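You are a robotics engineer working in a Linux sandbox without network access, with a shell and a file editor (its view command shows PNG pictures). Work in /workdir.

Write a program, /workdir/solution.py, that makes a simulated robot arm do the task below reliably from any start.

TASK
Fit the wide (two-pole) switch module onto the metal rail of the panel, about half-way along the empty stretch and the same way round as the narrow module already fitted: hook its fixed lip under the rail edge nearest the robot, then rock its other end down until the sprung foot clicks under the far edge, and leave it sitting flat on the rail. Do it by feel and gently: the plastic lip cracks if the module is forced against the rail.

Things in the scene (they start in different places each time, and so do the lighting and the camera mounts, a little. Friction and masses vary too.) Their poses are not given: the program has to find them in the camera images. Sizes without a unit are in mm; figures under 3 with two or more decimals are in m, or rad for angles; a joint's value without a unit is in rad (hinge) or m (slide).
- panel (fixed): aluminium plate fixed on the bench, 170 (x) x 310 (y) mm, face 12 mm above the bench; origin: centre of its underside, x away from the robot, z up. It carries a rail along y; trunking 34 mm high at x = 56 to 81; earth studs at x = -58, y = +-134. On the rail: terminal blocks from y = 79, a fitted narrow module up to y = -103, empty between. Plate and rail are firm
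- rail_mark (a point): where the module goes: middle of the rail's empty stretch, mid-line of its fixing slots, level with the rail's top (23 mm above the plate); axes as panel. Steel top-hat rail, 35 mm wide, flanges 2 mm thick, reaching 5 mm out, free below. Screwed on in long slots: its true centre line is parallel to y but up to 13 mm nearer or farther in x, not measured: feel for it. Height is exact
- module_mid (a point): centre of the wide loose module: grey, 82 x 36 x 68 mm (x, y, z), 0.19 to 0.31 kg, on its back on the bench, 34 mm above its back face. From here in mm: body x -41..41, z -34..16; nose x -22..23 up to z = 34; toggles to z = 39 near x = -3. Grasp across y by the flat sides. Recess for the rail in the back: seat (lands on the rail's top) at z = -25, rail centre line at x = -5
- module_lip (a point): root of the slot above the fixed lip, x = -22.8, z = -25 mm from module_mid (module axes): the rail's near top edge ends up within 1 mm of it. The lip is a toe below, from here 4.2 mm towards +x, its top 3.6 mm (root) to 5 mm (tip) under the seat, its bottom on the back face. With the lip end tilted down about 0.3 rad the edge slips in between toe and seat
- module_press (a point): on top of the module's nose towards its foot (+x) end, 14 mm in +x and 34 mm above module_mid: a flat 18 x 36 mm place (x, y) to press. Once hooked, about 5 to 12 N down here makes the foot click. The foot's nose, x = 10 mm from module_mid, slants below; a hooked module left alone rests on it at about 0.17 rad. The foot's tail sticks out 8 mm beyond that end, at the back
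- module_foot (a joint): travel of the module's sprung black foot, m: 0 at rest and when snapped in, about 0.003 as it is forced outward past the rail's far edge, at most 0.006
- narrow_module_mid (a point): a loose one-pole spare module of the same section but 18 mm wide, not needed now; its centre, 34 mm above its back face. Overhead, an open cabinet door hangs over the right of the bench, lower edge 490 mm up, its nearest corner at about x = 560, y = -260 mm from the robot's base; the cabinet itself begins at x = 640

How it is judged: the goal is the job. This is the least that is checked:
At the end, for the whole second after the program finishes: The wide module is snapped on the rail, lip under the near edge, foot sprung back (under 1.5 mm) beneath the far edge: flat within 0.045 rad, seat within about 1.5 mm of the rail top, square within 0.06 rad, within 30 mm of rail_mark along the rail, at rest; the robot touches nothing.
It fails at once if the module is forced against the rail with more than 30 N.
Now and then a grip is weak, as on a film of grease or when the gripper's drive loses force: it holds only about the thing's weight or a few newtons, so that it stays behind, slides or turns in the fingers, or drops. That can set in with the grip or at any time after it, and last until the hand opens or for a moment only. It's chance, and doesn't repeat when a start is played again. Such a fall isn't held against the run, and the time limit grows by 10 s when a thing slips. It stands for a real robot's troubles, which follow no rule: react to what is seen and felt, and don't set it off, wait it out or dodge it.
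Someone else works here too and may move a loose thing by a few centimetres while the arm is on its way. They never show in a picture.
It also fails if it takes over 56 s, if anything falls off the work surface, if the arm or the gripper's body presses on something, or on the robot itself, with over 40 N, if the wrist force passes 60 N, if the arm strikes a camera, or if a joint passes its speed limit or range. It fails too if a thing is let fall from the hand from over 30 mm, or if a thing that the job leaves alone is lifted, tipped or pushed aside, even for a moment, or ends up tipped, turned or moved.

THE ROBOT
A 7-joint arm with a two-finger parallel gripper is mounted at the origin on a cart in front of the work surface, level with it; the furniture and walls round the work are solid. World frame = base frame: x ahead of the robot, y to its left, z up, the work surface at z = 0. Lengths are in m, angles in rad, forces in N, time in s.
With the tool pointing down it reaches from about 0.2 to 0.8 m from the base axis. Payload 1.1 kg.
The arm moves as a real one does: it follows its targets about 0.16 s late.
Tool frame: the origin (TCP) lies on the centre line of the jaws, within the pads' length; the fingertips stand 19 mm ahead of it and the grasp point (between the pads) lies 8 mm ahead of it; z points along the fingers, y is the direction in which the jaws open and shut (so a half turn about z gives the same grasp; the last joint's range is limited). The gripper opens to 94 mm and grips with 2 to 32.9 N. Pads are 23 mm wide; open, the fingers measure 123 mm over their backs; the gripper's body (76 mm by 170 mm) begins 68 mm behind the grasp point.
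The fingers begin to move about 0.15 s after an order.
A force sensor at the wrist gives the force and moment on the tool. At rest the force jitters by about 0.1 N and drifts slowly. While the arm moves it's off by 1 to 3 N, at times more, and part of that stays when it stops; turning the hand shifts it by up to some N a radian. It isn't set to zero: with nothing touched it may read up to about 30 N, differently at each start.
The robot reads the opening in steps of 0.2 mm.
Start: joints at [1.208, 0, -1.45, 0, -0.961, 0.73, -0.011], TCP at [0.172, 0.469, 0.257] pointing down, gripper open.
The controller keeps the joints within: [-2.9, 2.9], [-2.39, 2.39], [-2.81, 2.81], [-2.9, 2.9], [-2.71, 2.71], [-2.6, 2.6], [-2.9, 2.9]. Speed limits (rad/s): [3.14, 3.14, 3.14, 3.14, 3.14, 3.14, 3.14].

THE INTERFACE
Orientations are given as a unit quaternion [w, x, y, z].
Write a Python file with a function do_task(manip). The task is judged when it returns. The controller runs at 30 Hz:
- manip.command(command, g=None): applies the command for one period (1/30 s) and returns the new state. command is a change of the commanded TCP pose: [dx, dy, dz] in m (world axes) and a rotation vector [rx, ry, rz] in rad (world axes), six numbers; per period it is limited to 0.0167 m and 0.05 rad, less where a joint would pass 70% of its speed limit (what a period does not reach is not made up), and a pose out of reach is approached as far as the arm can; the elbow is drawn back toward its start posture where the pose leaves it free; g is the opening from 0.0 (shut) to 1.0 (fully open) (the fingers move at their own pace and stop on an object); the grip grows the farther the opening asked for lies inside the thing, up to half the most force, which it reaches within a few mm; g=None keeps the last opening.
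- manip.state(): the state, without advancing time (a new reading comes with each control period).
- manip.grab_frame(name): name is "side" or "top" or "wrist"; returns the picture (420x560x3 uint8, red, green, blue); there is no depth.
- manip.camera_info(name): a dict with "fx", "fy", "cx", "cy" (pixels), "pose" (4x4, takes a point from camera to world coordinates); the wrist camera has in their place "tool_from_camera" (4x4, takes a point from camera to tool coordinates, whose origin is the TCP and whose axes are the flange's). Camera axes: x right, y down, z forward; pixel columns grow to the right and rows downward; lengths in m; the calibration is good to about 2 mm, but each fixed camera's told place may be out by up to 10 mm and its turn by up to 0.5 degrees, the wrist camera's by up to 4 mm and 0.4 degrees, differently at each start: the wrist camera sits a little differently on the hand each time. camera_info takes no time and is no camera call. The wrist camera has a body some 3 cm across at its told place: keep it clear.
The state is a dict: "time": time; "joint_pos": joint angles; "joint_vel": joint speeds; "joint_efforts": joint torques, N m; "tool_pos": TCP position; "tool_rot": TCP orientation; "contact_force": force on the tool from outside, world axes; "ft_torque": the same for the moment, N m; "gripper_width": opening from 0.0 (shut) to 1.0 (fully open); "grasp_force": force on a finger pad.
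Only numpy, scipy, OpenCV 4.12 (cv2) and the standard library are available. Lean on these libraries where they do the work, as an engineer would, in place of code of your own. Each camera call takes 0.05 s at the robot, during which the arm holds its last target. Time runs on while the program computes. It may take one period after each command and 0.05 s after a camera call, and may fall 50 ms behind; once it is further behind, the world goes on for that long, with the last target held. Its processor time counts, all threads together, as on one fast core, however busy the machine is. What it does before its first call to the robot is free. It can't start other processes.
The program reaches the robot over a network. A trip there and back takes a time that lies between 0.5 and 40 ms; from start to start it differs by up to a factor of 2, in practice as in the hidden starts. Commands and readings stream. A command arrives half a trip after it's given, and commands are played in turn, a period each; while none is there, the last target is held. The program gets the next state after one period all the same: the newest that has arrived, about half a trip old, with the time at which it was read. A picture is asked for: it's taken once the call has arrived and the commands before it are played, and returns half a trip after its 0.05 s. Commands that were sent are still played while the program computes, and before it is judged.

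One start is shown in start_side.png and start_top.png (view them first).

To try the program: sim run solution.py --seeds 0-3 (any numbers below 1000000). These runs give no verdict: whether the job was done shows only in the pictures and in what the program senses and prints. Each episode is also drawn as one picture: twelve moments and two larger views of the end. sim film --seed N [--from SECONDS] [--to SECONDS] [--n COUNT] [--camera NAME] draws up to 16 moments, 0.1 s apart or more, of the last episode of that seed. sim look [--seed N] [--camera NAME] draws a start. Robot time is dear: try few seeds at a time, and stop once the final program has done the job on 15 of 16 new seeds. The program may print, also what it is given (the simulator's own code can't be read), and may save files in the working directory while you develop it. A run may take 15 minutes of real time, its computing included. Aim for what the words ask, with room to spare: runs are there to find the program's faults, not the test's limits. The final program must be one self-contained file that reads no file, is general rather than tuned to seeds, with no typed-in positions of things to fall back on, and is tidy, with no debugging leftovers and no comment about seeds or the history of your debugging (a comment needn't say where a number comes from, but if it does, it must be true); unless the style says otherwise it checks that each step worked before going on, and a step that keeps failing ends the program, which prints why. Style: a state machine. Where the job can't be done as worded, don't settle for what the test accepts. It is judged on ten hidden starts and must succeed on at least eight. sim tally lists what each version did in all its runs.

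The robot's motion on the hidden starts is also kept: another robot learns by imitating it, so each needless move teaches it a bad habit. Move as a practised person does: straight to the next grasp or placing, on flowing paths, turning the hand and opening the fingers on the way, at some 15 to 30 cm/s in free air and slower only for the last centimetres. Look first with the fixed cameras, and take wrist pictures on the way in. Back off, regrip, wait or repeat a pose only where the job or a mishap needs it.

View /workdir/start_side.png

View /workdir/start_top.png

```bash
cd /workdir; ls -la; sim --help; sim run --help; sim look --help; sim film --help; python3 --version; nproc
```

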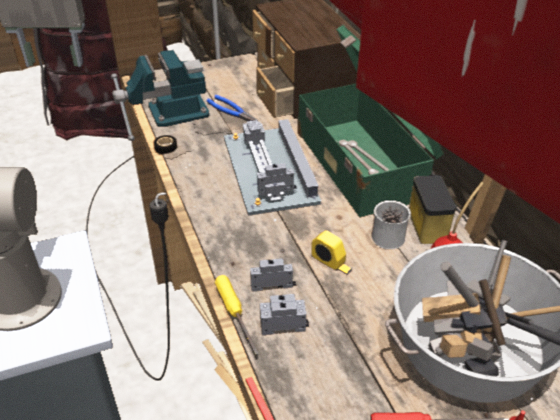

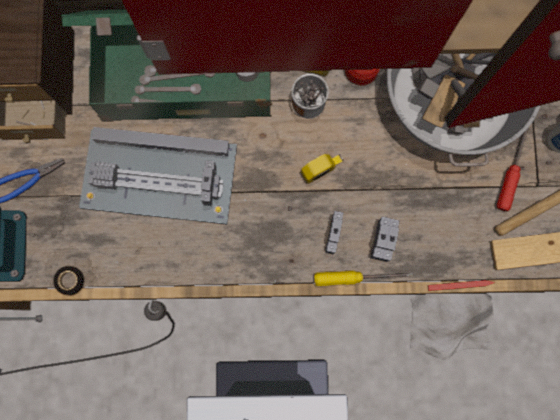

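```text
total 812
drwxr-xr-x  3 agent agent   4096 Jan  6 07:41 .
drwxr-xr-x 23 root  root    4096 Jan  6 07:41 ..
drwxr-xr-x  2 agent agent   4096 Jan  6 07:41 pics
-rw-r--r--  1 agent agent 412890 Jan  1  1970 start_side.png
-rw-r--r--  1 agent agent 402462 Jan  1  1970 start_top.png
usage: sim [-h] {run,look,film,tally} ...

positional arguments:
  {run,look,film,tally}

options:
  -h, --help            show this help message and exit
usage: sim run [-h] [--seeds SEEDS] [--film] program

positional arguments:
  program

options:
  -h, --help     show this help message and exit
  --seeds SEEDS
  --film
usage: sim look [-h] [--seed SEED] [--camera CAMERA]

options:
  -h, --help       show this help message and exit
  --seed SEED
  --camera CAMERA
usage: sim film [-h] [--seed SEED] [--from START] [--to STOP] [--n N]
                [--camera CAMERA]

options:
  -h, --help       show this help message and exit
  --seed SEED
  --from START
  --to STOP
  --n N
  --camera CAMERA
Python 3.13.15
4
```

```bash
cd /workdir; mkdir -p dev data; cat > dev/probe0.py <<'E'
import numpy as np, cv2, pickle, os, time
def do_task(m):
    s=m.state()
    d={'state':s}
    for c in ('top','side','wrist'):
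        d[c]=m.grab_frame(c); d[c+'_info']=m.camera_info(c)
    n=len([f for f in os.listdir('/workdir/data') if f.startswith('s0_')])
    pickle.dump(d,open(f'/workdir/data/s0_{n}.pkl','wb'))
    np.set_printoptions(precision=4,suppress=True)
    print(n,s)
    for c in ('top','side','wrist'): print(c,d[c+'_info'])
E
sim run dev/probe0.py --seeds 0; ls data pics; sim look --seed 1; sim look --seed 2 --camera top
```

```text
seed 0: ran (1.5 s)
  peaks (forces smoothed over 0.04 s; joint_speed as a share of its limit): {'wrist_N': 0.02, 'joint_speed': 0.0}
  printed:
    0 {'time': 0.0, 'joint_pos': array([ 1.2085,  0.001 , -1.4515,  0.0001, -0.9613,  0.7296, -0.0105]), 'joint_vel': array([-0.001 , -0.0003, -0.0007, -0.0002,  0.0008,  0.0015, -0.0002]), 'joint_efforts': array([ -0.0074, -20.4086,  20.5598,  -0.4502,   1.3597,  -0.0067,
             0.0071]), 'tool_pos': array([0.1721, 0.469 , 0.2567]), 'tool_rot': array([-0.0008, -0.5724,  0.8199, -0.0005]), 'contact_force': array([ 2.4647,  4.5972, -7.6914]), 'ft_torque': array([ 0.1967, -0.0267,  0.0435]), 'grasp_force': 0.0, 'gripper_width': 0.9995743775271334}
    top {'fx': 678.8905832162189, 'fy': 678.8905832162189, 'cx': 264.20632759349434, 'cy': 206.55048313677696, 'pose': array([[-0.0002, -0.9867,  0.1624,  0.3091],
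           [-1.    , -0.0001, -0.0019,  0.0021],
           [ 0.0019, -0.1624, -0.9867,  1.369 ],
           [ 0.    ,  0.    ,  0.    ,  1.    ]])}
    side {'fx': 638.9828675024407, 'fy': 638.9828675024407, 'cx': 276.78097351097574, 'cy': 224.52124579987463, 'pose': array([[ 0.9355, -0.2498,  0.2497,  0.1727],
           [-0.3526, -0.6173,  0.7033, -0.9459],
           [-0.0216, -0.746 , -0.6656,  0.94  ],
           [ 0.    ,  0.    ,  0.    ,  1.    ]])}
    wrist {'fx': 307.7328467181497, 'fy': 307.7328467181497, 'cx': 279.39242855225297, 'cy': 209.43575574453286, 'tool_from_camera': array([[-0.0006,  0.9662,  0.2578, -0.0701],
           [-1.    , -0.0007,  0.0002, -0.0099],
           [ 0.0004, -0.2578,  0.9662, -0.1332],
           [ 0.    ,  0.    ,  0.    ,  1.    ]])}
1 run
data:
s0_0.pkl

pics:
picture: /workdir/pics/look_1.png
picture: /workdir/pics/look_2.png
```

View /workdir/pics/look_1.png

```bash
cd /workdir; for s in 2 3 4 5 6 7 8 9 10 11 12 13; do sim look --seed $s --camera top; done; python3 -c "
import cv2,numpy as np,pickle
ims=[cv2.imread(f'pics/look_{s}.png') for s in range(2,14)]
print(ims[0].shape)
cv2.imwrite('pics/m.png',np.vstack([np.hstack(ims[i:i+3]) for i in range(0,12,3)]))
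d=pickle.load(open('data/s0_0.pkl','rb'))
cv2.imwrite('pics/a.png',np.hstack([d[c][:,:,::-1] for c in ('top','side','wrist')]))
"; sim tally
```

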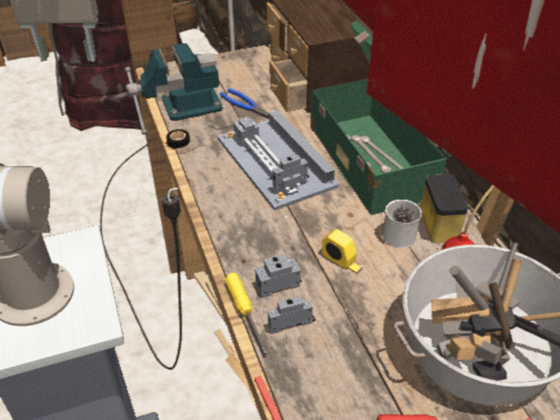

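```text
picture: /workdir/pics/look_3.png
picture: /workdir/pics/look_4.png
picture: /workdir/pics/look_5.png
picture: /workdir/pics/look_6.png
picture: /workdir/pics/look_7.png
picture: /workdir/pics/look_8.png
picture: /workdir/pics/look_9.png
picture: /workdir/pics/look_10.png
picture: /workdir/pics/look_11.png
picture: /workdir/pics/look_12.png
picture: /workdir/pics/look_13.png
picture: /workdir/pics/look_14.png
(420, 560, 3)
version 1, dev/probe0.py: 1 runs, on seeds 0; peak wrist force 0 N, highest fall 0 mm, largest shift of a thing to be left alone 0 mm
The program as it stands hasn't run.
```

View /workdir/pics/m.png

View /workdir/pics/a.png

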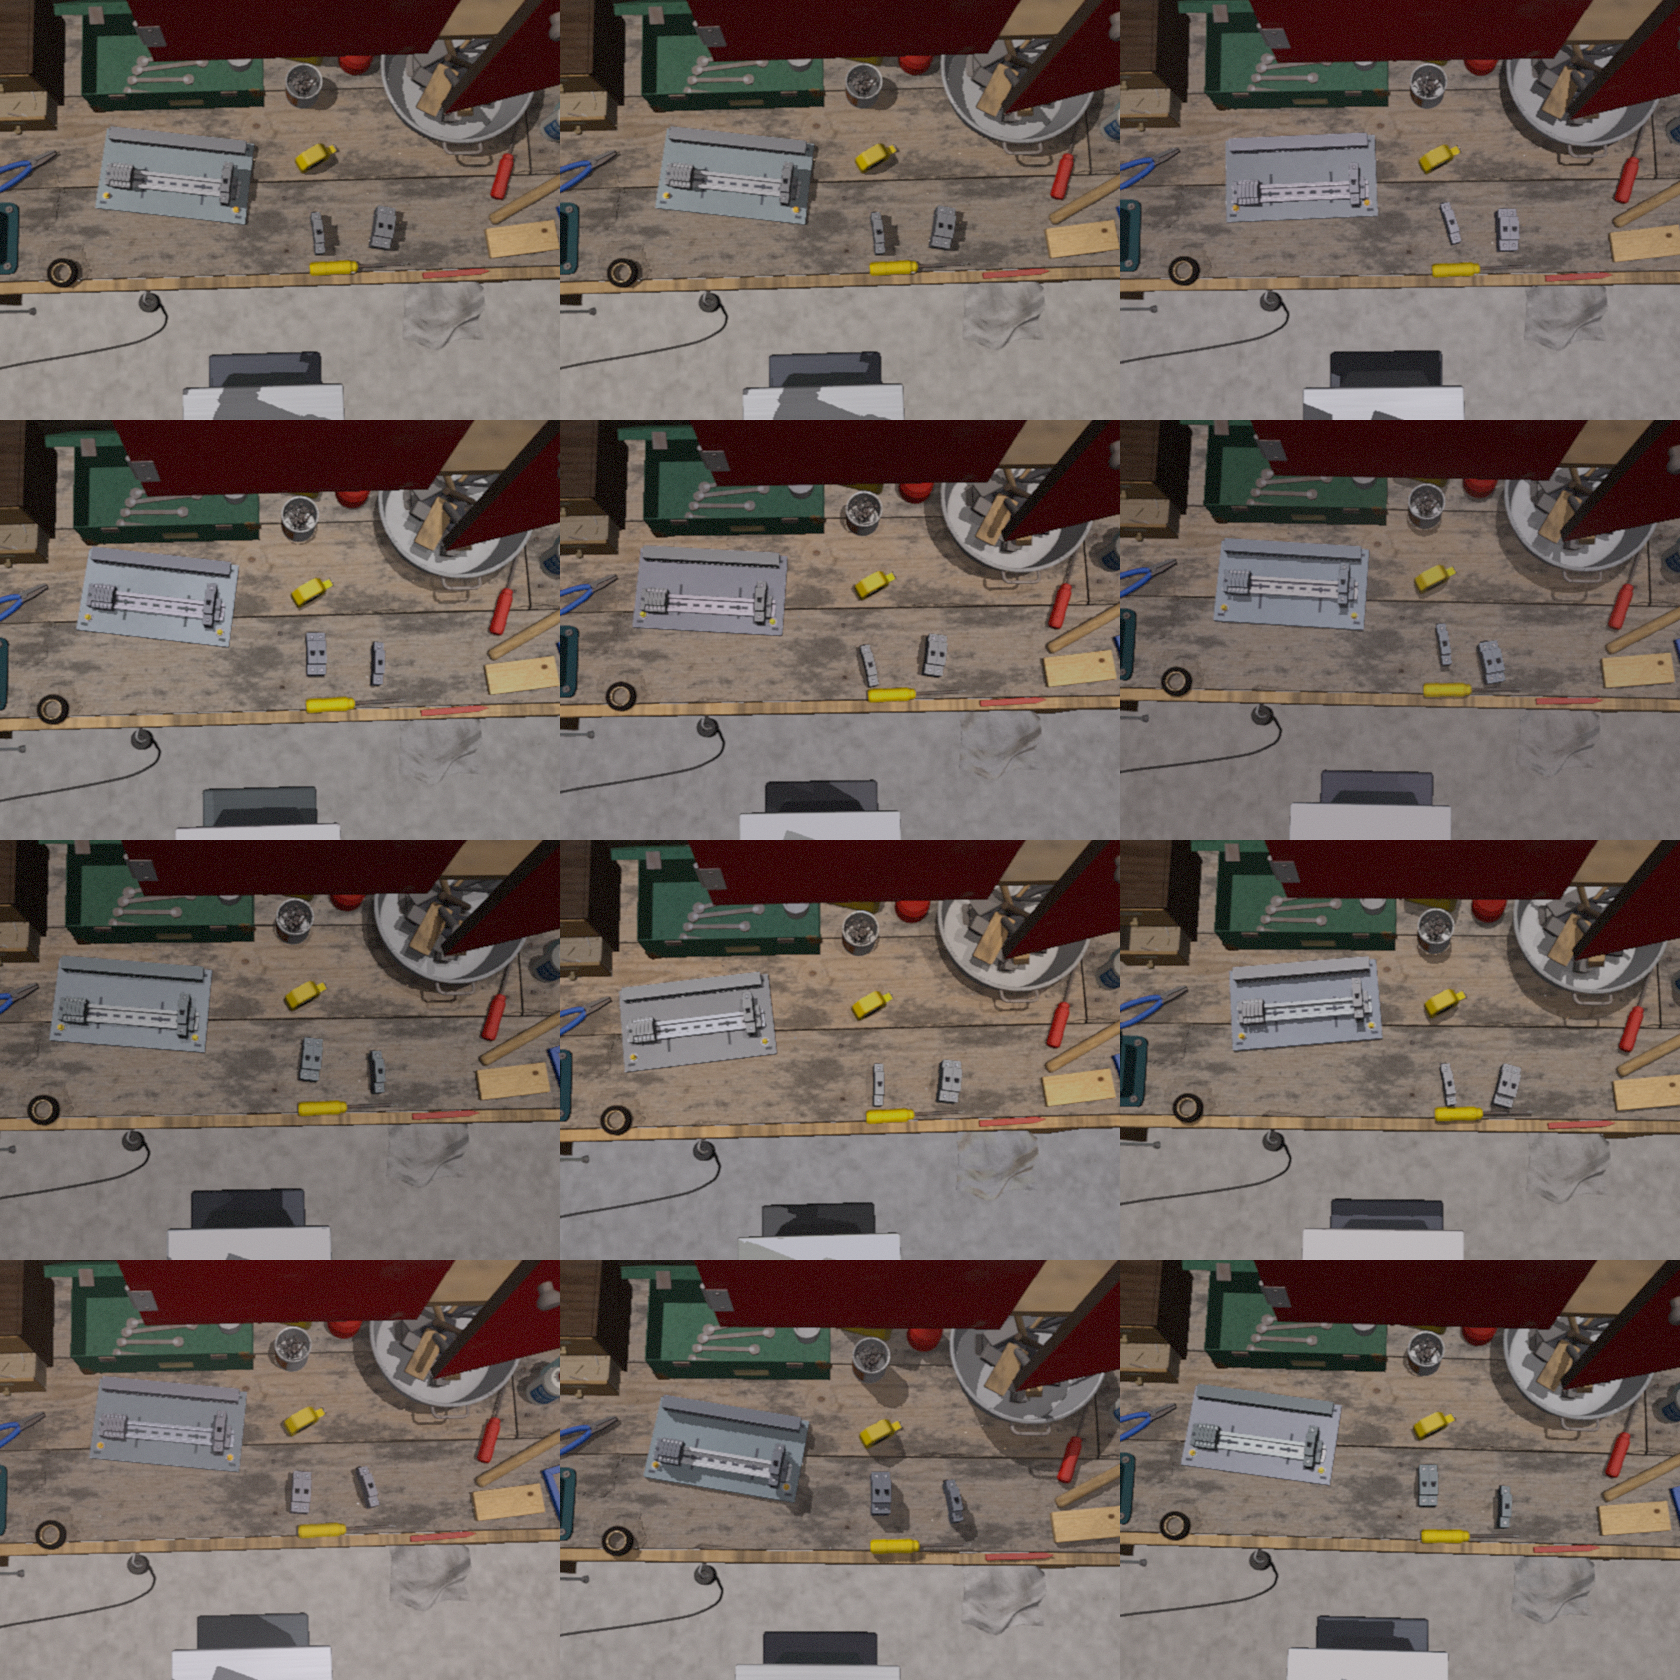

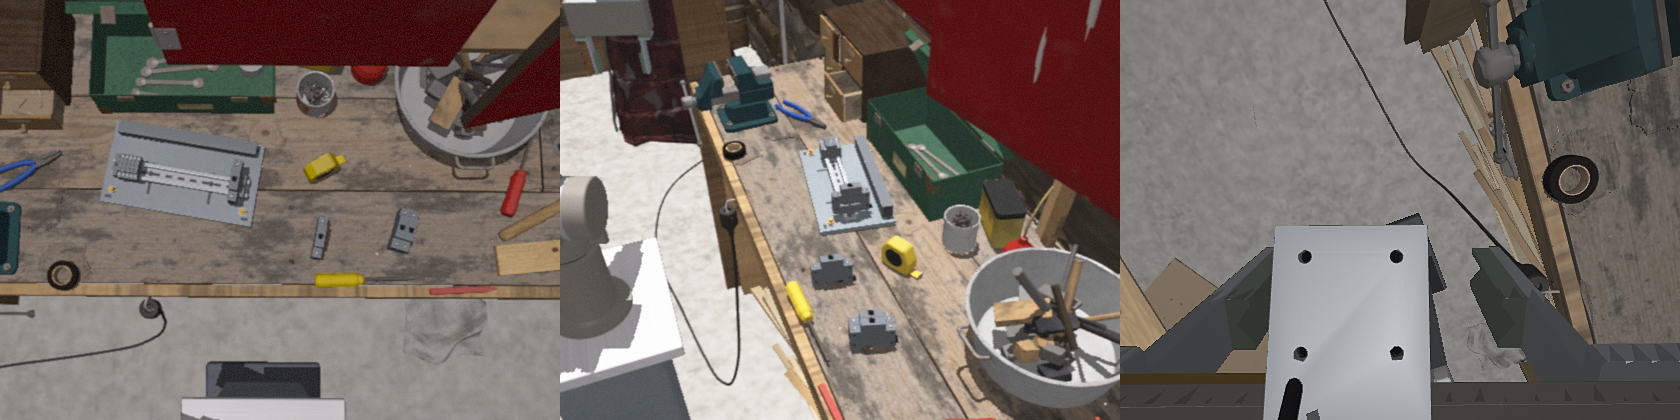

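```bash
cd /workdir; cat > dev/probe1.py <<'E'
import numpy as np, cv2, pickle
from scipy.spatial.transform import Rotation as Ro
def RR(s): q=s['tool_rot']; return Ro.from_quat([q[1],q[2],q[3],q[0]])
def do_task(m):
    s=m.state(); log=[]; pics=[]
    C={'p':s['tool_pos'].copy(),'R':RR(s),'s':s}
    def step(p,R,g=None):
        C['s']=m.command(np.r_[p-C['p'],(R*C['R'].inv()).as_rotvec()],g); C['p']=p.copy(); C['R']=R
        log.append((p.copy(),R.as_quat(),C['s']))
    def go(p,R,T,g=None,wait=12):
        p0,R0=C['p'],C['R']; n=int(T*30); rv=(R*R0.inv()).as_rotvec(); p=np.array(p,float)
        for i in range(1,n+1):
            u=i/n; u=u*u*(3-2*u); step(p0+(p-p0)*u,Ro.from_rotvec(rv*u)*R0,g)
        for i in range(wait): step(p,R,g)
    def snap(cs=('wrist',)):
        for c in cs: pics.append((c,m.grab_frame(c),m.camera_info(c),m.state()))
    D=lambda yaw,t=0: Ro.from_euler('z',yaw)*Ro.from_euler('y',np.pi-t)
    snap(('top','side'))
    go([.53,.16,.2],D(-.15),2.5);snap()
    go([.56,.16,.13],D(-.15,.35),1.2);snap(('wrist','side','top'))
    go([.46,-.15,.2],D(-.2),2);snap()
    go([.48,-.27,.14],D(-.25),1.2);snap(('wrist','side','top'))
    go([.48,-.27,.10],D(-.25),.6);snap()
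    go([.46,-.02,.16],D(0),1.6,0.0);snap()
    go([.46,.02,.026],D(0),1.2,0.0);snap()
    f0=C['s']['contact_force'].copy()
    for i in range(100):
        step(C['p']-[0,0,.00015],C['R'])
        if C['s']['contact_force'][2]-f0[2]>12: break
    for i in range(12): step(C['p'],C['R'])
    for i in range(15): step(C['p']+[.0001,0,0],C['R'])
    go(C['p']+[0,0,.03],D(0),.6)
    pickle.dump((log,pics),open('/workdir/data/p1.pkl','wb'))
E
sim run dev/probe1.py --seeds 0; python3 -c "
import cv2,numpy as np,pickle
log,pics=pickle.load(open('data/p1.pkl','rb'))
ims=[p[1][:,:,::-1] for p in pics[2:]]
while len(ims)%3: ims.append(ims[0]*0)
cv2.imwrite('pics/a.png',np.vstack([np.hstack(ims[i:i+3]) for i in range(0,len(ims),3)]))
np.set_printoptions(precision=4,suppress=True,linewidth=200)
for i,(p,q,s) in enumerate(log):
  if i%8==0 or i>len(log)-110 and i%2==0: print(i,round(s['time'],3),p,(s['tool_pos']-p)*1000,s['contact_force'].round(1),s['ft_torque'].round(2),s['joint_pos'].round(2),round(s['gripper_width'],3))
"
```

View /workdir/pics/a.png

```text
seed 0: ran (19.52 s)
  peaks (forces smoothed over 0.04 s; joint_speed as a share of its limit): {'wrist_N': 31.88, 'joint_speed': 0.19}
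seed 0 drawn, picture: /workdir/pics/film_2_0.png
1 run
0 0.158 [0.1723 0.4689 0.2567] [-0.2073  0.1596  0.0224] [ 2.3  4.7 -7.9] [ 0.21 -0.03  0.05] [ 1.21  0.   -1.45  0.   -0.96  0.73 -0.01] 1.0
8 0.425 [0.1863 0.4567 0.2544] [-11.9577  11.6978   3.5953] [ 1.5  4.7 -7.3] [0.2  0.02 0.05] [ 1.2  -0.   -1.45  0.   -0.96  0.73 -0.01] 1.0
16 0.692 [0.2189 0.4286 0.2493] [-22.1644  20.9685   5.8083] [ 1.3  5.3 -7.8] [ 0.22 -0.01  0.05] [ 1.15 -0.03 -1.48  0.   -0.97  0.71  0.02] 1.0
24 0.958 [0.2649 0.3889 0.242 ] [-30.2295  27.7834   6.7208] [ 1.5  3.9 -7.9] [ 0.23 -0.03  0.03] [ 1.05 -0.06 -1.53  0.   -0.98  0.69  0.07] 1.0
32 1.225 [0.319  0.3422 0.2334] [-35.2852  32.4206   7.6179] [ 3.3  4.7 -7.8] [ 0.19 -0.04  0.04] [ 0.91 -0.08 -1.56  0.   -0.98  0.68  0.12] 1.0
40 1.492 [0.376  0.2929 0.2244] [-38.5352  32.4165  10.4309] [ 3.5  4.9 -7.2] [ 0.22 -0.08  0.04] [ 0.76 -0.09 -1.58  0.   -0.98  0.66  0.17] 1.0
48 1.758 [0.4308 0.2457 0.2157] [-39.7998  29.1282   6.6137] [ 3.   4.5 -8.9] [ 0.2  -0.09  0.04] [ 0.6  -0.05 -1.57  0.   -0.96  0.66  0.24] 1.0
56 2.025 [0.4781 0.2049 0.2082] [-33.8268  25.5068   5.9445] [ 4.4  4.  -8.4] [ 0.2  -0.13  0.01] [ 0.47  0.01 -1.53  0.   -0.94  0.66  0.3 ] 1.0
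64 2.292 [0.5126 0.175  0.2028] [-25.3183  17.9484   4.6083] [ 4.3  4.  -7.4] [ 0.19 -0.15  0.03] [ 0.37  0.08 -1.48  0.   -0.91  0.68  0.37] 1.0
72 2.558 [0.5293 0.1606 0.2001] [-10.5705   8.1538   2.6025] [ 3.8  3.2 -7.3] [ 0.16 -0.16  0.02] [ 0.3   0.14 -1.43  0.   -0.88  0.69  0.42] 1.0
80 2.825 [0.53 0.16 0.2 ] [-0.7935  0.8076  0.7638] [ 3.6  3.3 -7.8] [ 0.18 -0.14  0.03] [ 0.29  0.16 -1.41  0.   -0.87  0.7   0.43] 1.0
88 3.158 [0.5303 0.16   0.1994] [-0.3091  0.7729  1.5654] [ 3.6  3.3 -8.2] [ 0.19 -0.15  0.03] [ 0.28  0.16 -1.4   0.   -0.87  0.7   0.43] 1.0
96 3.425 [0.5357 0.16   0.1868] [-0.0907 -1.4916 10.1197] [ 3.4  3.3 -7.3] [ 0.21 -0.13  0.04] [ 0.28  0.16 -1.42 -0.01 -0.87  0.68  0.44] 1.0
104 3.692 [0.545 0.16  0.165] [-3.7992 -3.4305 14.162 ] [ 3.5  2.7 -7.4] [ 0.21 -0.08  0.04] [ 0.3   0.12 -1.5  -0.05 -0.84  0.59  0.47] 1.0
112 3.958 [0.5543 0.16   0.1432] [-3.846  -3.6356 13.694 ] [ 3.4  3.7 -7.6] [0.22 0.04 0.04] [ 0.33  0.08 -1.61 -0.11 -0.79  0.47  0.52] 1.0
120 4.225 [0.5597 0.16   0.1306] [-1.6098 -3.6851  6.8975] [ 4.   2.4 -7.1] [0.23 0.11 0.06] [ 0.36  0.05 -1.7  -0.17 -0.75  0.37  0.57] 1.0
128 4.492 [0.56 0.16 0.13] [ 0.1594 -0.7913  0.7759] [ 3.5  3.5 -7.5] [0.23 0.15 0.05] [ 0.38  0.04 -1.74 -0.2  -0.73  0.33  0.6 ] 1.0
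136 4.967 [0.5597 0.159  0.1302] [0.5605 1.3855 0.6341] [ 3.6  3.3 -7.1] [0.22 0.15 0.06] [ 0.38  0.04 -1.74 -0.2  -0.73  0.33  0.6 ] 1.0
144 5.233 [0.5526 0.137  0.1352] [ 7.233  20.5302 -1.5182] [ 4.3  3.3 -7.1] [0.27 0.11 0.08] [ 0.38  0.03 -1.75 -0.2  -0.73  0.33  0.58] 1.0
152 5.5 [0.5384 0.093  0.1451] [10.6146 32.0407 -5.152 ] [ 2.8  2.8 -7.3] [0.26 0.09 0.05] [ 0.3  -0.01 -1.76 -0.15 -0.76  0.35  0.5 ] 1.0
160 5.767 [0.5199 0.0358 0.158 ] [13.5255 39.8103 -6.9644] [ 4.6  2.6 -7.1] [0.24 0.05 0.06] [ 0.19 -0.06 -1.76 -0.09 -0.81  0.38  0.38] 1.0
168 6.033 [ 0.5001 -0.0258  0.172 ] [ 10.1646  41.6744 -13.1441] [ 3.9  3.2 -7.3] [0.21 0.01 0.04] [ 0.05 -0.09 -1.76 -0.04 -0.86  0.44  0.23] 1.0
176 6.3 [ 0.4816 -0.083   0.1849] [  9.6539  38.5236 -11.1607] [ 2.4  1.8 -7.5] [ 0.21 -0.04  0.03] [-0.09 -0.09 -1.72 -0.01 -0.9   0.5   0.09] 1.0
184 6.567 [ 0.4674 -0.127   0.1948] [ 7.4876 29.2154 -5.1586] [ 2.5  1.9 -8. ] [ 0.18 -0.1   0.02] [-0.21 -0.08 -1.67 -0.   -0.92  0.56 -0.03] 1.0
192 6.833 [ 0.4603 -0.149   0.1998] [ 2.9649 13.8184 -1.6755] [ 3.9  2.6 -7.3] [ 0.19 -0.12  0.02] [-0.29 -0.05 -1.62 -0.   -0.94  0.61 -0.1 ] 1.0
200 7.1 [ 0.46 -0.15  0.2 ] [0.1134 1.0236 0.5009] [ 3.6  3.4 -7.5] [ 0.17 -0.14  0.01] [-0.32 -0.03 -1.6  -0.   -0.94  0.63 -0.12] 1.0
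208 7.433 [ 0.4602 -0.1511  0.1995] [-0.0819  1.4606  1.2885] [ 3.7  3.3 -7.7] [ 0.2  -0.15  0.05] [-0.33 -0.03 -1.6  -0.   -0.94  0.63 -0.13] 1.0
216 7.7 [ 0.4638 -0.1726  0.1887] [-4.5877 16.8153  8.461 ] [ 3.3  3.9 -8.1] [ 0.21 -0.15  0.02] [-0.34 -0.02 -1.59 -0.   -0.94  0.63 -0.14] 1.0
224 7.967 [ 0.47 -0.21  0.17] [-4.3598 25.475  12.797 ] [ 3.5  3.4 -7.4] [ 0.19 -0.15  0.03] [-0.39  0.03 -1.58  0.   -0.91  0.62 -0.17] 1.0
232 8.233 [ 0.4762 -0.2474  0.1513] [-3.7589 23.8737 12.1592] [ 3.5  3.2 -6.9] [ 0.18 -0.16  0.02] [-0.45  0.1  -1.55  0.   -0.88  0.61 -0.22] 1.0
240 8.5 [ 0.4798 -0.2689  0.1405] [-1.9216 12.4557  6.5285] [ 3.8  3.2 -7.9] [ 0.17 -0.15  0.01] [-0.5   0.16 -1.52  0.   -0.85  0.61 -0.26] 1.0
248 8.767 [ 0.48 -0.27  0.14] [-0.0458  1.0196  1.0631] [ 4.   3.1 -8. ] [ 0.18 -0.15  0.01] [-0.52  0.19 -1.5   0.   -0.84  0.61 -0.27] 1.0
256 9.233 [ 0.48   -0.27    0.1386] [0.2808 0.599  2.3121] [ 3.5  3.1 -7.7] [ 0.19 -0.17  0.01] [-0.52  0.19 -1.5   0.   -0.84  0.61 -0.27] 1.0
264 9.5 [ 0.48   -0.27    0.1167] [ 3.9639 -1.5323 20.2455] [ 3.5  3.  -7.1] [ 0.18 -0.18  0.02] [-0.52  0.2  -1.5   0.   -0.83  0.6  -0.27] 1.0
272 9.767 [ 0.48 -0.27  0.1 ] [0.8549 0.2678 9.8567] [ 3.3  3.5 -7.8] [ 0.17 -0.15  0.02] [-0.52  0.22 -1.54  0.   -0.81  0.57 -0.27] 1.0
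280 10.033 [ 0.48 -0.27  0.1 ] [0.4473 0.4963 1.2708] [ 3.6  3.2 -7.9] [ 0.19 -0.16  0.01] [-0.52  0.23 -1.55  0.   -0.81  0.56 -0.27] 1.0
288 10.367 [ 0.4796 -0.2651  0.1012] [ 0.7613 -4.3935 -0.3006] [ 3.4  2.8 -7.5] [ 0.17 -0.16  0.01] [-0.52  0.23 -1.55  0.   -0.81  0.56 -0.27] 1.0
296 10.633 [ 0.4769 -0.2309  0.1094] [  0.152  -27.3763  -8.9305] [ 4.5  1.4 -7.8] [ 0.16 -0.15  0.01] [-0.51  0.21 -1.57  0.   -0.81  0.55 -0.26] 0.587
304 10.9 [ 0.4725 -0.176   0.1226] [  3.1224 -36.7352  -8.1017] [ 4.7  2.3 -8. ] [ 0.2  -0.14  0.02] [-0.43  0.13 -1.62  0.   -0.84  0.54 -0.24] 0.042
312 11.167 [ 0.4675 -0.114   0.1374] [  3.7782 -40.0937  -8.5784] [ 2.1  3.9 -8.2] [ 0.18 -0.14  0.01] [-0.33  0.05 -1.68  0.   -0.88  0.54 -0.19] 0.005
320 11.433 [ 0.4631 -0.0591  0.1506] [  3.9736 -34.7652  -7.1651] [ 3.9  2.6 -9.3] [ 0.21 -0.15  0.05] [-0.21 -0.02 -1.71  0.   -0.91  0.54 -0.14] 0.005
328 11.7 [ 0.4604 -0.0249  0.1588] [  3.2542 -19.999   -3.644 ] [ 3.2  2.9 -7.3] [ 0.23 -0.13  0.04] [-0.11 -0.06 -1.72  0.   -0.93  0.54 -0.08] 0.005
336 11.967 [ 0.46 -0.02  0.16] [ 0.7958 -1.1598  0.324 ] [ 3.7  3.7 -8. ] [ 0.24 -0.15  0.02] [-0.06 -0.07 -1.72  0.   -0.94  0.55 -0.06] 0.005
344 12.233 [ 0.46 -0.02  0.16] [0.1532 0.4665 0.4708] [ 3.7  3.6 -7.7] [ 0.2  -0.13  0.01] [-0.05 -0.07 -1.72  0.   -0.94  0.55 -0.05] 0.005
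352 12.567 [ 0.46   -0.015   0.1431] [-1.3847 -3.8243 15.0207] [ 3.6  4.4 -7.6] [ 0.2  -0.14  0.02] [-0.05 -0.07 -1.73 -0.   -0.94  0.55 -0.05] 0.005
360 12.833 [ 0.46   -0.0033  0.1041] [ 0.2558 -7.4881 29.1441] [ 2.8  3.5 -6.8] [ 0.19 -0.14  0.03] [-0.03 -0.06 -1.77 -0.   -0.91  0.51 -0.03] 0.005
368 13.1 [0.46   0.0096 0.0607] [-0.003  -7.8848 28.1648] [ 4.   4.3 -8.3] [ 0.22 -0.14  0.02] [-0.01 -0.01 -1.82 -0.   -0.87  0.46 -0.01] 0.005
376 13.367 [0.46   0.0186 0.0306] [-0.1264 -4.9169 18.1021] [ 3.8  3.9 -8.4] [ 0.2  -0.13  0.04] [ 0.02  0.04 -1.86 -0.   -0.83  0.41  0.02] 0.005
384 13.633 [0.46  0.02  0.026] [-0.2851 -0.1593  2.3456] [ 3.4  3.4 -8.2] [ 0.19 -0.16  0.01] [ 0.03  0.07 -1.88 -0.   -0.81  0.38  0.03] 0.005
392 13.9 [0.46  0.02  0.026] [0.4979 0.293  1.2667] [ 3.6  3.4 -7.6] [ 0.2  -0.13  0.02] [ 0.03  0.07 -1.88 -0.   -0.8   0.38  0.03] 0.005
400 14.233 [0.46   0.02   0.0248] [0.2999 0.2905 1.7958] [ 3.5  3.4 -7.6] [ 0.21 -0.16  0.03] [ 0.03  0.07 -1.88 -0.   -0.8   0.38  0.03] 0.005
408 14.5 [0.46   0.02   0.0236] [0.1343 0.283  1.4677] [ 3.6  3.6 -7.6] [ 0.2  -0.15  0.04] [ 0.03  0.08 -1.88 -0.   -0.8   0.38  0.03] 0.005
412 14.633 [0.46  0.02  0.023] [0.174  0.288  1.5446] [ 3.5  3.1 -7.8] [ 0.2  -0.11  0.02] [ 0.03  0.08 -1.88 -0.   -0.8   0.38  0.03] 0.005
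414 14.7 [0.46   0.02   0.0227] [0.1824 0.2912 1.5567] [ 3.7  3.3 -7.7] [ 0.2  -0.15 -0.  ] [ 0.03  0.08 -1.88 -0.   -0.8   0.38  0.03] 0.005
416 14.767 [0.46   0.02   0.0224] [0.1892 0.2917 1.5753] [ 3.8  3.5 -7.6] [ 0.2  -0.14  0.03] [ 0.03  0.08 -1.88 -0.   -0.8   0.38  0.03] 0.005
418 14.833 [0.46   0.02   0.0221] [0.1697 0.289  1.5681] [ 3.3  3.4 -7.9] [ 0.21 -0.14  0.03] [ 0.03  0.08 -1.88 -0.   -0.8   0.38  0.03] 0.005
420 14.9 [0.46   0.02   0.0218] [0.1772 0.2878 1.574 ] [ 3.4  3.2 -7.8] [ 0.21 -0.13  0.01] [ 0.03  0.08 -1.88 -0.   -0.8   0.38  0.03] 0.005
422 14.967 [0.46   0.02   0.0215] [0.1847 0.2884 1.5809] [ 3.5  3.3 -7.5] [ 0.2  -0.11  0.03] [ 0.03  0.08 -1.88 -0.   -0.8   0.38  0.03] 0.005
424 15.033 [0.46   0.02   0.0212] [0.1801 0.277  1.5743] [ 3.6  3.3 -7.7] [ 0.21 -0.14  0.01] [ 0.03  0.08 -1.88 -0.   -0.8   0.38  0.03] 0.005
426 15.1 [0.46   0.02   0.0209] [0.18   0.2881 1.5806] [ 3.7  3.7 -7.5] [ 0.19 -0.13  0.04] [ 0.03  0.08 -1.88 -0.   -0.8   0.38  0.03] 0.005
428 15.167 [0.46   0.02   0.0206] [0.1588 0.2773 1.5628] [ 3.2  3.5 -7.6] [ 0.18 -0.13  0.02] [ 0.03  0.08 -1.88 -0.   -0.8   0.38  0.03] 0.005
430 15.233 [0.46   0.02   0.0203] [0.1632 0.2801 1.5627] [ 3.7  3.1 -7.7] [ 0.22 -0.14  0.02] [ 0.03  0.08 -1.89 -0.   -0.8   0.38  0.03] 0.005
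432 15.3 [0.46 0.02 0.02] [0.1652 0.2895 1.5695] [ 3.6  3.3 -7.7] [ 0.18 -0.14  0.02] [ 0.03  0.08 -1.89 -0.   -0.8   0.38  0.03] 0.005
434 15.367 [0.46   0.02   0.0197] [0.1814 0.2891 1.5794] [ 3.5  3.4 -7.8] [ 0.21 -0.15  0.03] [ 0.03  0.08 -1.89 -0.   -0.8   0.38  0.03] 0.005
436 15.433 [0.46   0.02   0.0194] [0.1674 0.2848 1.5653] [ 3.5  3.4 -7.7] [ 0.21 -0.14  0.03] [ 0.03  0.08 -1.89 -0.   -0.8   0.38  0.03] 0.005
438 15.5 [0.46   0.02   0.0191] [0.1797 0.2857 1.5784] [ 3.7  3.1 -7.7] [ 0.19 -0.14  0.02] [ 0.03  0.08 -1.89 -0.   -0.8   0.38  0.03] 0.005
440 15.567 [0.46   0.02   0.0188] [0.1825 0.2726 1.584 ] [ 3.7  3.3 -7.7] [ 0.18 -0.14  0.04] [ 0.03  0.08 -1.89 -0.   -0.8   0.38  0.03] 0.005
442 15.633 [0.46   0.02   0.0185] [0.1578 0.2825 1.5615] [ 3.9  3.3 -7.8] [ 0.18 -0.14  0.01] [ 0.03  0.08 -1.89 -0.   -0.79  0.38  0.03] 0.005
444 15.7 [0.46   0.02   0.0182] [0.1722 0.2796 1.578 ] [ 3.7  3.4 -7.6] [ 0.22 -0.12  0.02] [ 0.03  0.08 -1.89 -0.   -0.79  0.38  0.03] 0.005
446 15.767 [0.46   0.02   0.0179] [0.1647 0.2908 1.5703] [ 3.8  3.3 -7.6] [ 0.22 -0.16  0.01] [ 0.03  0.08 -1.89 -0.   -0.79  0.38  0.03] 0.005
448 15.833 [0.46   0.02   0.0176] [0.1574 0.2828 1.5738] [ 3.8  3.7 -7.7] [ 0.19 -0.13  0.03] [ 0.03  0.08 -1.89 -0.   -0.79  0.37  0.03] 0.005
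450 15.9 [0.46   0.02   0.0173] [0.173  0.2873 1.5725] [ 3.8  3.5 -7.8] [ 0.19 -0.13  0.01] [ 0.03  0.08 -1.89 -0.   -0.79  0.37  0.03] 0.005
452 15.967 [0.46  0.02  0.017] [0.1947 0.2817 1.6029] [ 3.5  3.7 -5.9] [ 0.21 -0.09  0.05] [ 0.03  0.08 -1.89 -0.   -0.79  0.37  0.03] 0.005
454 16.033 [0.46   0.02   0.0167] [0.1752 0.28   1.8707] [ 2.8  3.5 -3.3] [0.22 0.05 0.03] [ 0.03  0.08 -1.89 -0.   -0.79  0.37  0.03] 0.005
456 16.1 [0.46   0.02   0.0164] [0.1905 0.2845 2.158 ] [ 2.4  3.6 -1. ] [0.24 0.19 0.04] [ 0.03  0.09 -1.89 -0.   -0.79  0.37  0.03] 0.005
458 16.167 [0.46   0.02   0.0161] [0.1948 0.2859 2.4418] [1.6 3.4 1.2] [0.25 0.29 0.06] [ 0.03  0.09 -1.89 -0.   -0.79  0.37  0.03] 0.005
460 16.233 [0.46   0.02   0.0158] [0.1974 0.2826 2.7324] [1.1 3.6 3. ] [0.28 0.39 0.04] [ 0.03  0.09 -1.89 -0.   -0.79  0.37  0.03] 0.005
462 16.3 [0.46   0.02   0.0155] [0.1869 0.295  3.0114] [0.7 3.3 5. ] [0.26 0.51 0.03] [ 0.03  0.09 -1.89 -0.   -0.79  0.37  0.03] 0.005
464 16.367 [0.46   0.02   0.0155] [0.189  0.2836 3.0119] [0.1 3.4 7.3] [0.27 0.6  0.05] [ 0.03  0.09 -1.89 -0.   -0.79  0.37  0.03] 0.005
466 16.433 [0.46   0.02   0.0155] [0.1956 0.282  2.9963] [-0.5  3.2  8.4] [0.27 0.66 0.05] [ 0.03  0.09 -1.89 -0.   -0.79  0.37  0.03] 0.005
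468 16.5 [0.46   0.02   0.0155] [0.2011 0.276  3.0016] [-0.5  3.5  8.3] [0.27 0.68 0.04] [ 0.03  0.09 -1.89 -0.   -0.79  0.37  0.03] 0.005
470 16.567 [0.46   0.02   0.0155] [0.1942 0.2873 2.9996] [-0.4  3.6  8.6] [0.27 0.73 0.04] [ 0.03  0.09 -1.89 -0.   -0.79  0.37  0.03] 0.005
472 16.633 [0.46   0.02   0.0155] [0.1929 0.2893 2.9957] [-0.7  3.3  8.6] [0.26 0.73 0.02] [ 0.03  0.09 -1.89 -0.   -0.79  0.37  0.03] 0.005
474 16.7 [0.46   0.02   0.0155] [0.1985 0.2805 3.001 ] [-0.6  3.4  8.6] [0.28 0.74 0.04] [ 0.03  0.09 -1.89 -0.   -0.79  0.37  0.03] 0.005
476 16.767 [0.4602 0.02   0.0155] [-0.0014  0.2788  2.9987] [-0.8  3.3  8.6] [0.28 0.73 0.04] [ 0.03  0.09 -1.89 -0.   -0.79  0.37  0.03] 0.005
478 16.833 [0.4604 0.02   0.0155] [-0.201   0.2749  2.9967] [-0.9  3.5  8.6] [0.26 0.77 0.04] [ 0.03  0.09 -1.89 -0.   -0.79  0.37  0.03] 0.005
480 16.9 [0.4606 0.02   0.0155] [-0.4053  0.293   3.0018] [-0.8  3.6  8.8] [0.25 0.76 0.04] [ 0.03  0.09 -1.89 -0.   -0.79  0.37  0.03] 0.005
482 16.967 [0.4608 0.02   0.0155] [-0.6118  0.2915  2.9831] [-1.3  3.3  9.7] [0.28 0.8  0.04] [ 0.03  0.09 -1.89 -0.   -0.79  0.37  0.03] 0.005
484 17.033 [0.461  0.02   0.0155] [-0.8057  0.2742  2.9581] [-2.1  3.4 16.8] [0.26 1.03 0.04] [ 0.03  0.09 -1.89 -0.   -0.79  0.37  0.03] 0.005
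486 17.1 [0.4612 0.02   0.0155] [-0.9958  0.2805  2.9534] [-2.1  3.7 17.9] [0.28 1.04 0.02] [ 0.03  0.09 -1.89 -0.   -0.79  0.37  0.03] 0.005
488 17.167 [0.4614 0.02   0.0155] [-1.1941  0.2882  2.951 ] [-2.6  3.4 20.4] [0.27 1.1  0.04] [ 0.03  0.09 -1.89 -0.   -0.79  0.37  0.03] 0.005
490 17.233 [0.4615 0.02   0.0158] [-1.2953  0.291   2.6749] [-2.9  3.2 22.6] [0.27 1.18 0.02] [ 0.03  0.09 -1.89 -0.   -0.79  0.37  0.03] 0.005
492 17.3 [0.4615 0.02   0.0177] [-1.3069  0.2756  0.7088] [-3.2  3.3 23.7] [0.26 1.2  0.03] [ 0.03  0.09 -1.89 -0.   -0.79  0.38  0.03] 0.005
494 17.367 [0.4615 0.02   0.0212] [-1.3144  0.2838 -2.7208] [-2.3  3.5 21.7] [0.28 1.02 0.02] [ 0.03  0.09 -1.89 -0.   -0.79  0.38  0.03] 0.005
496 17.433 [0.4615 0.02   0.0256] [-1.2867  0.276  -7.11  ] [-0.2  3.4 13.4] [0.3  0.65 0.01] [ 0.03  0.09 -1.89 -0.   -0.79  0.38  0.03] 0.005
498 17.5 [0.4615 0.02   0.0305] [ -1.2974   0.2815 -11.974 ] [2.8 3.4 3.4] [0.29 0.01 0.03] [ 0.03  0.09 -1.89 -0.   -0.79  0.38  0.03] 0.005
500 17.567 [0.4615 0.02   0.0354] [ -1.9327   0.2755 -16.7338] [ 3.4  4.5 -9.5] [ 0.2  -0.15  0.03] [ 0.03  0.09 -1.89 -0.   -0.79  0.38  0.03] 0.005
502 17.633 [0.4615 0.02   0.0398] [ -4.2164   0.1822 -19.1518] [ 3.4  4.2 -8.9] [ 0.21 -0.12  0.02] [ 0.03  0.08 -1.89 -0.   -0.8   0.39  0.03] 0.005
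504 17.7 [0.4615 0.02   0.0433] [ -4.4382   0.1848 -17.4849] [ 2.5  3.6 -8.1] [ 0.2  -0.11  0.04] [ 0.03  0.07 -1.88 -0.   -0.8   0.39  0.03] 0.005
506 17.767 [0.4615 0.02   0.0452] [ -2.7682   0.2209 -12.8834] [ 3.1  3.5 -8.2] [ 0.2  -0.14  0.03] [ 0.03  0.07 -1.87 -0.   -0.81  0.4   0.03] 0.005
508 17.833 [0.4615 0.02   0.0455] [-1.125   0.2971 -7.2714] [ 3.8  3.9 -7.3] [ 0.2  -0.15  0.03] [ 0.03  0.06 -1.87 -0.   -0.81  0.4   0.03] 0.005
510 17.9 [0.4615 0.02   0.0455] [-0.1459  0.3082 -3.1973] [ 3.9  4.1 -7.6] [ 0.21 -0.15  0.02] [ 0.03  0.05 -1.87 -0.   -0.82  0.41  0.03] 0.005
512 17.967 [0.4615 0.02   0.0455] [ 0.1977  0.3406 -1.097 ] [ 3.6  3.7 -7.1] [ 0.2  -0.16  0.02] [ 0.03  0.05 -1.86 -0.   -0.82  0.41  0.03] 0.005
514 18.033 [0.4615 0.02   0.0455] [ 0.113   0.3226 -0.2861] [ 3.7  3.4 -7.3] [ 0.2  -0.14  0.03] [ 0.03  0.05 -1.86 -0.   -0.82  0.41  0.03] 0.005
516 18.1 [0.4615 0.02   0.0455] [-0.0363  0.3147 -0.0092] [ 3.8  3.3 -7.6] [ 0.22 -0.14  0.02] [ 0.03  0.05 -1.86 -0.   -0.82  0.41  0.03] 0.005
518 18.167 [0.4615 0.02   0.0455] [-0.1079  0.3278  0.1297] [ 3.8  3.7 -7.7] [ 0.19 -0.14  0.01] [ 0.03  0.05 -1.86 -0.   -0.82  0.41  0.03] 0.005
```

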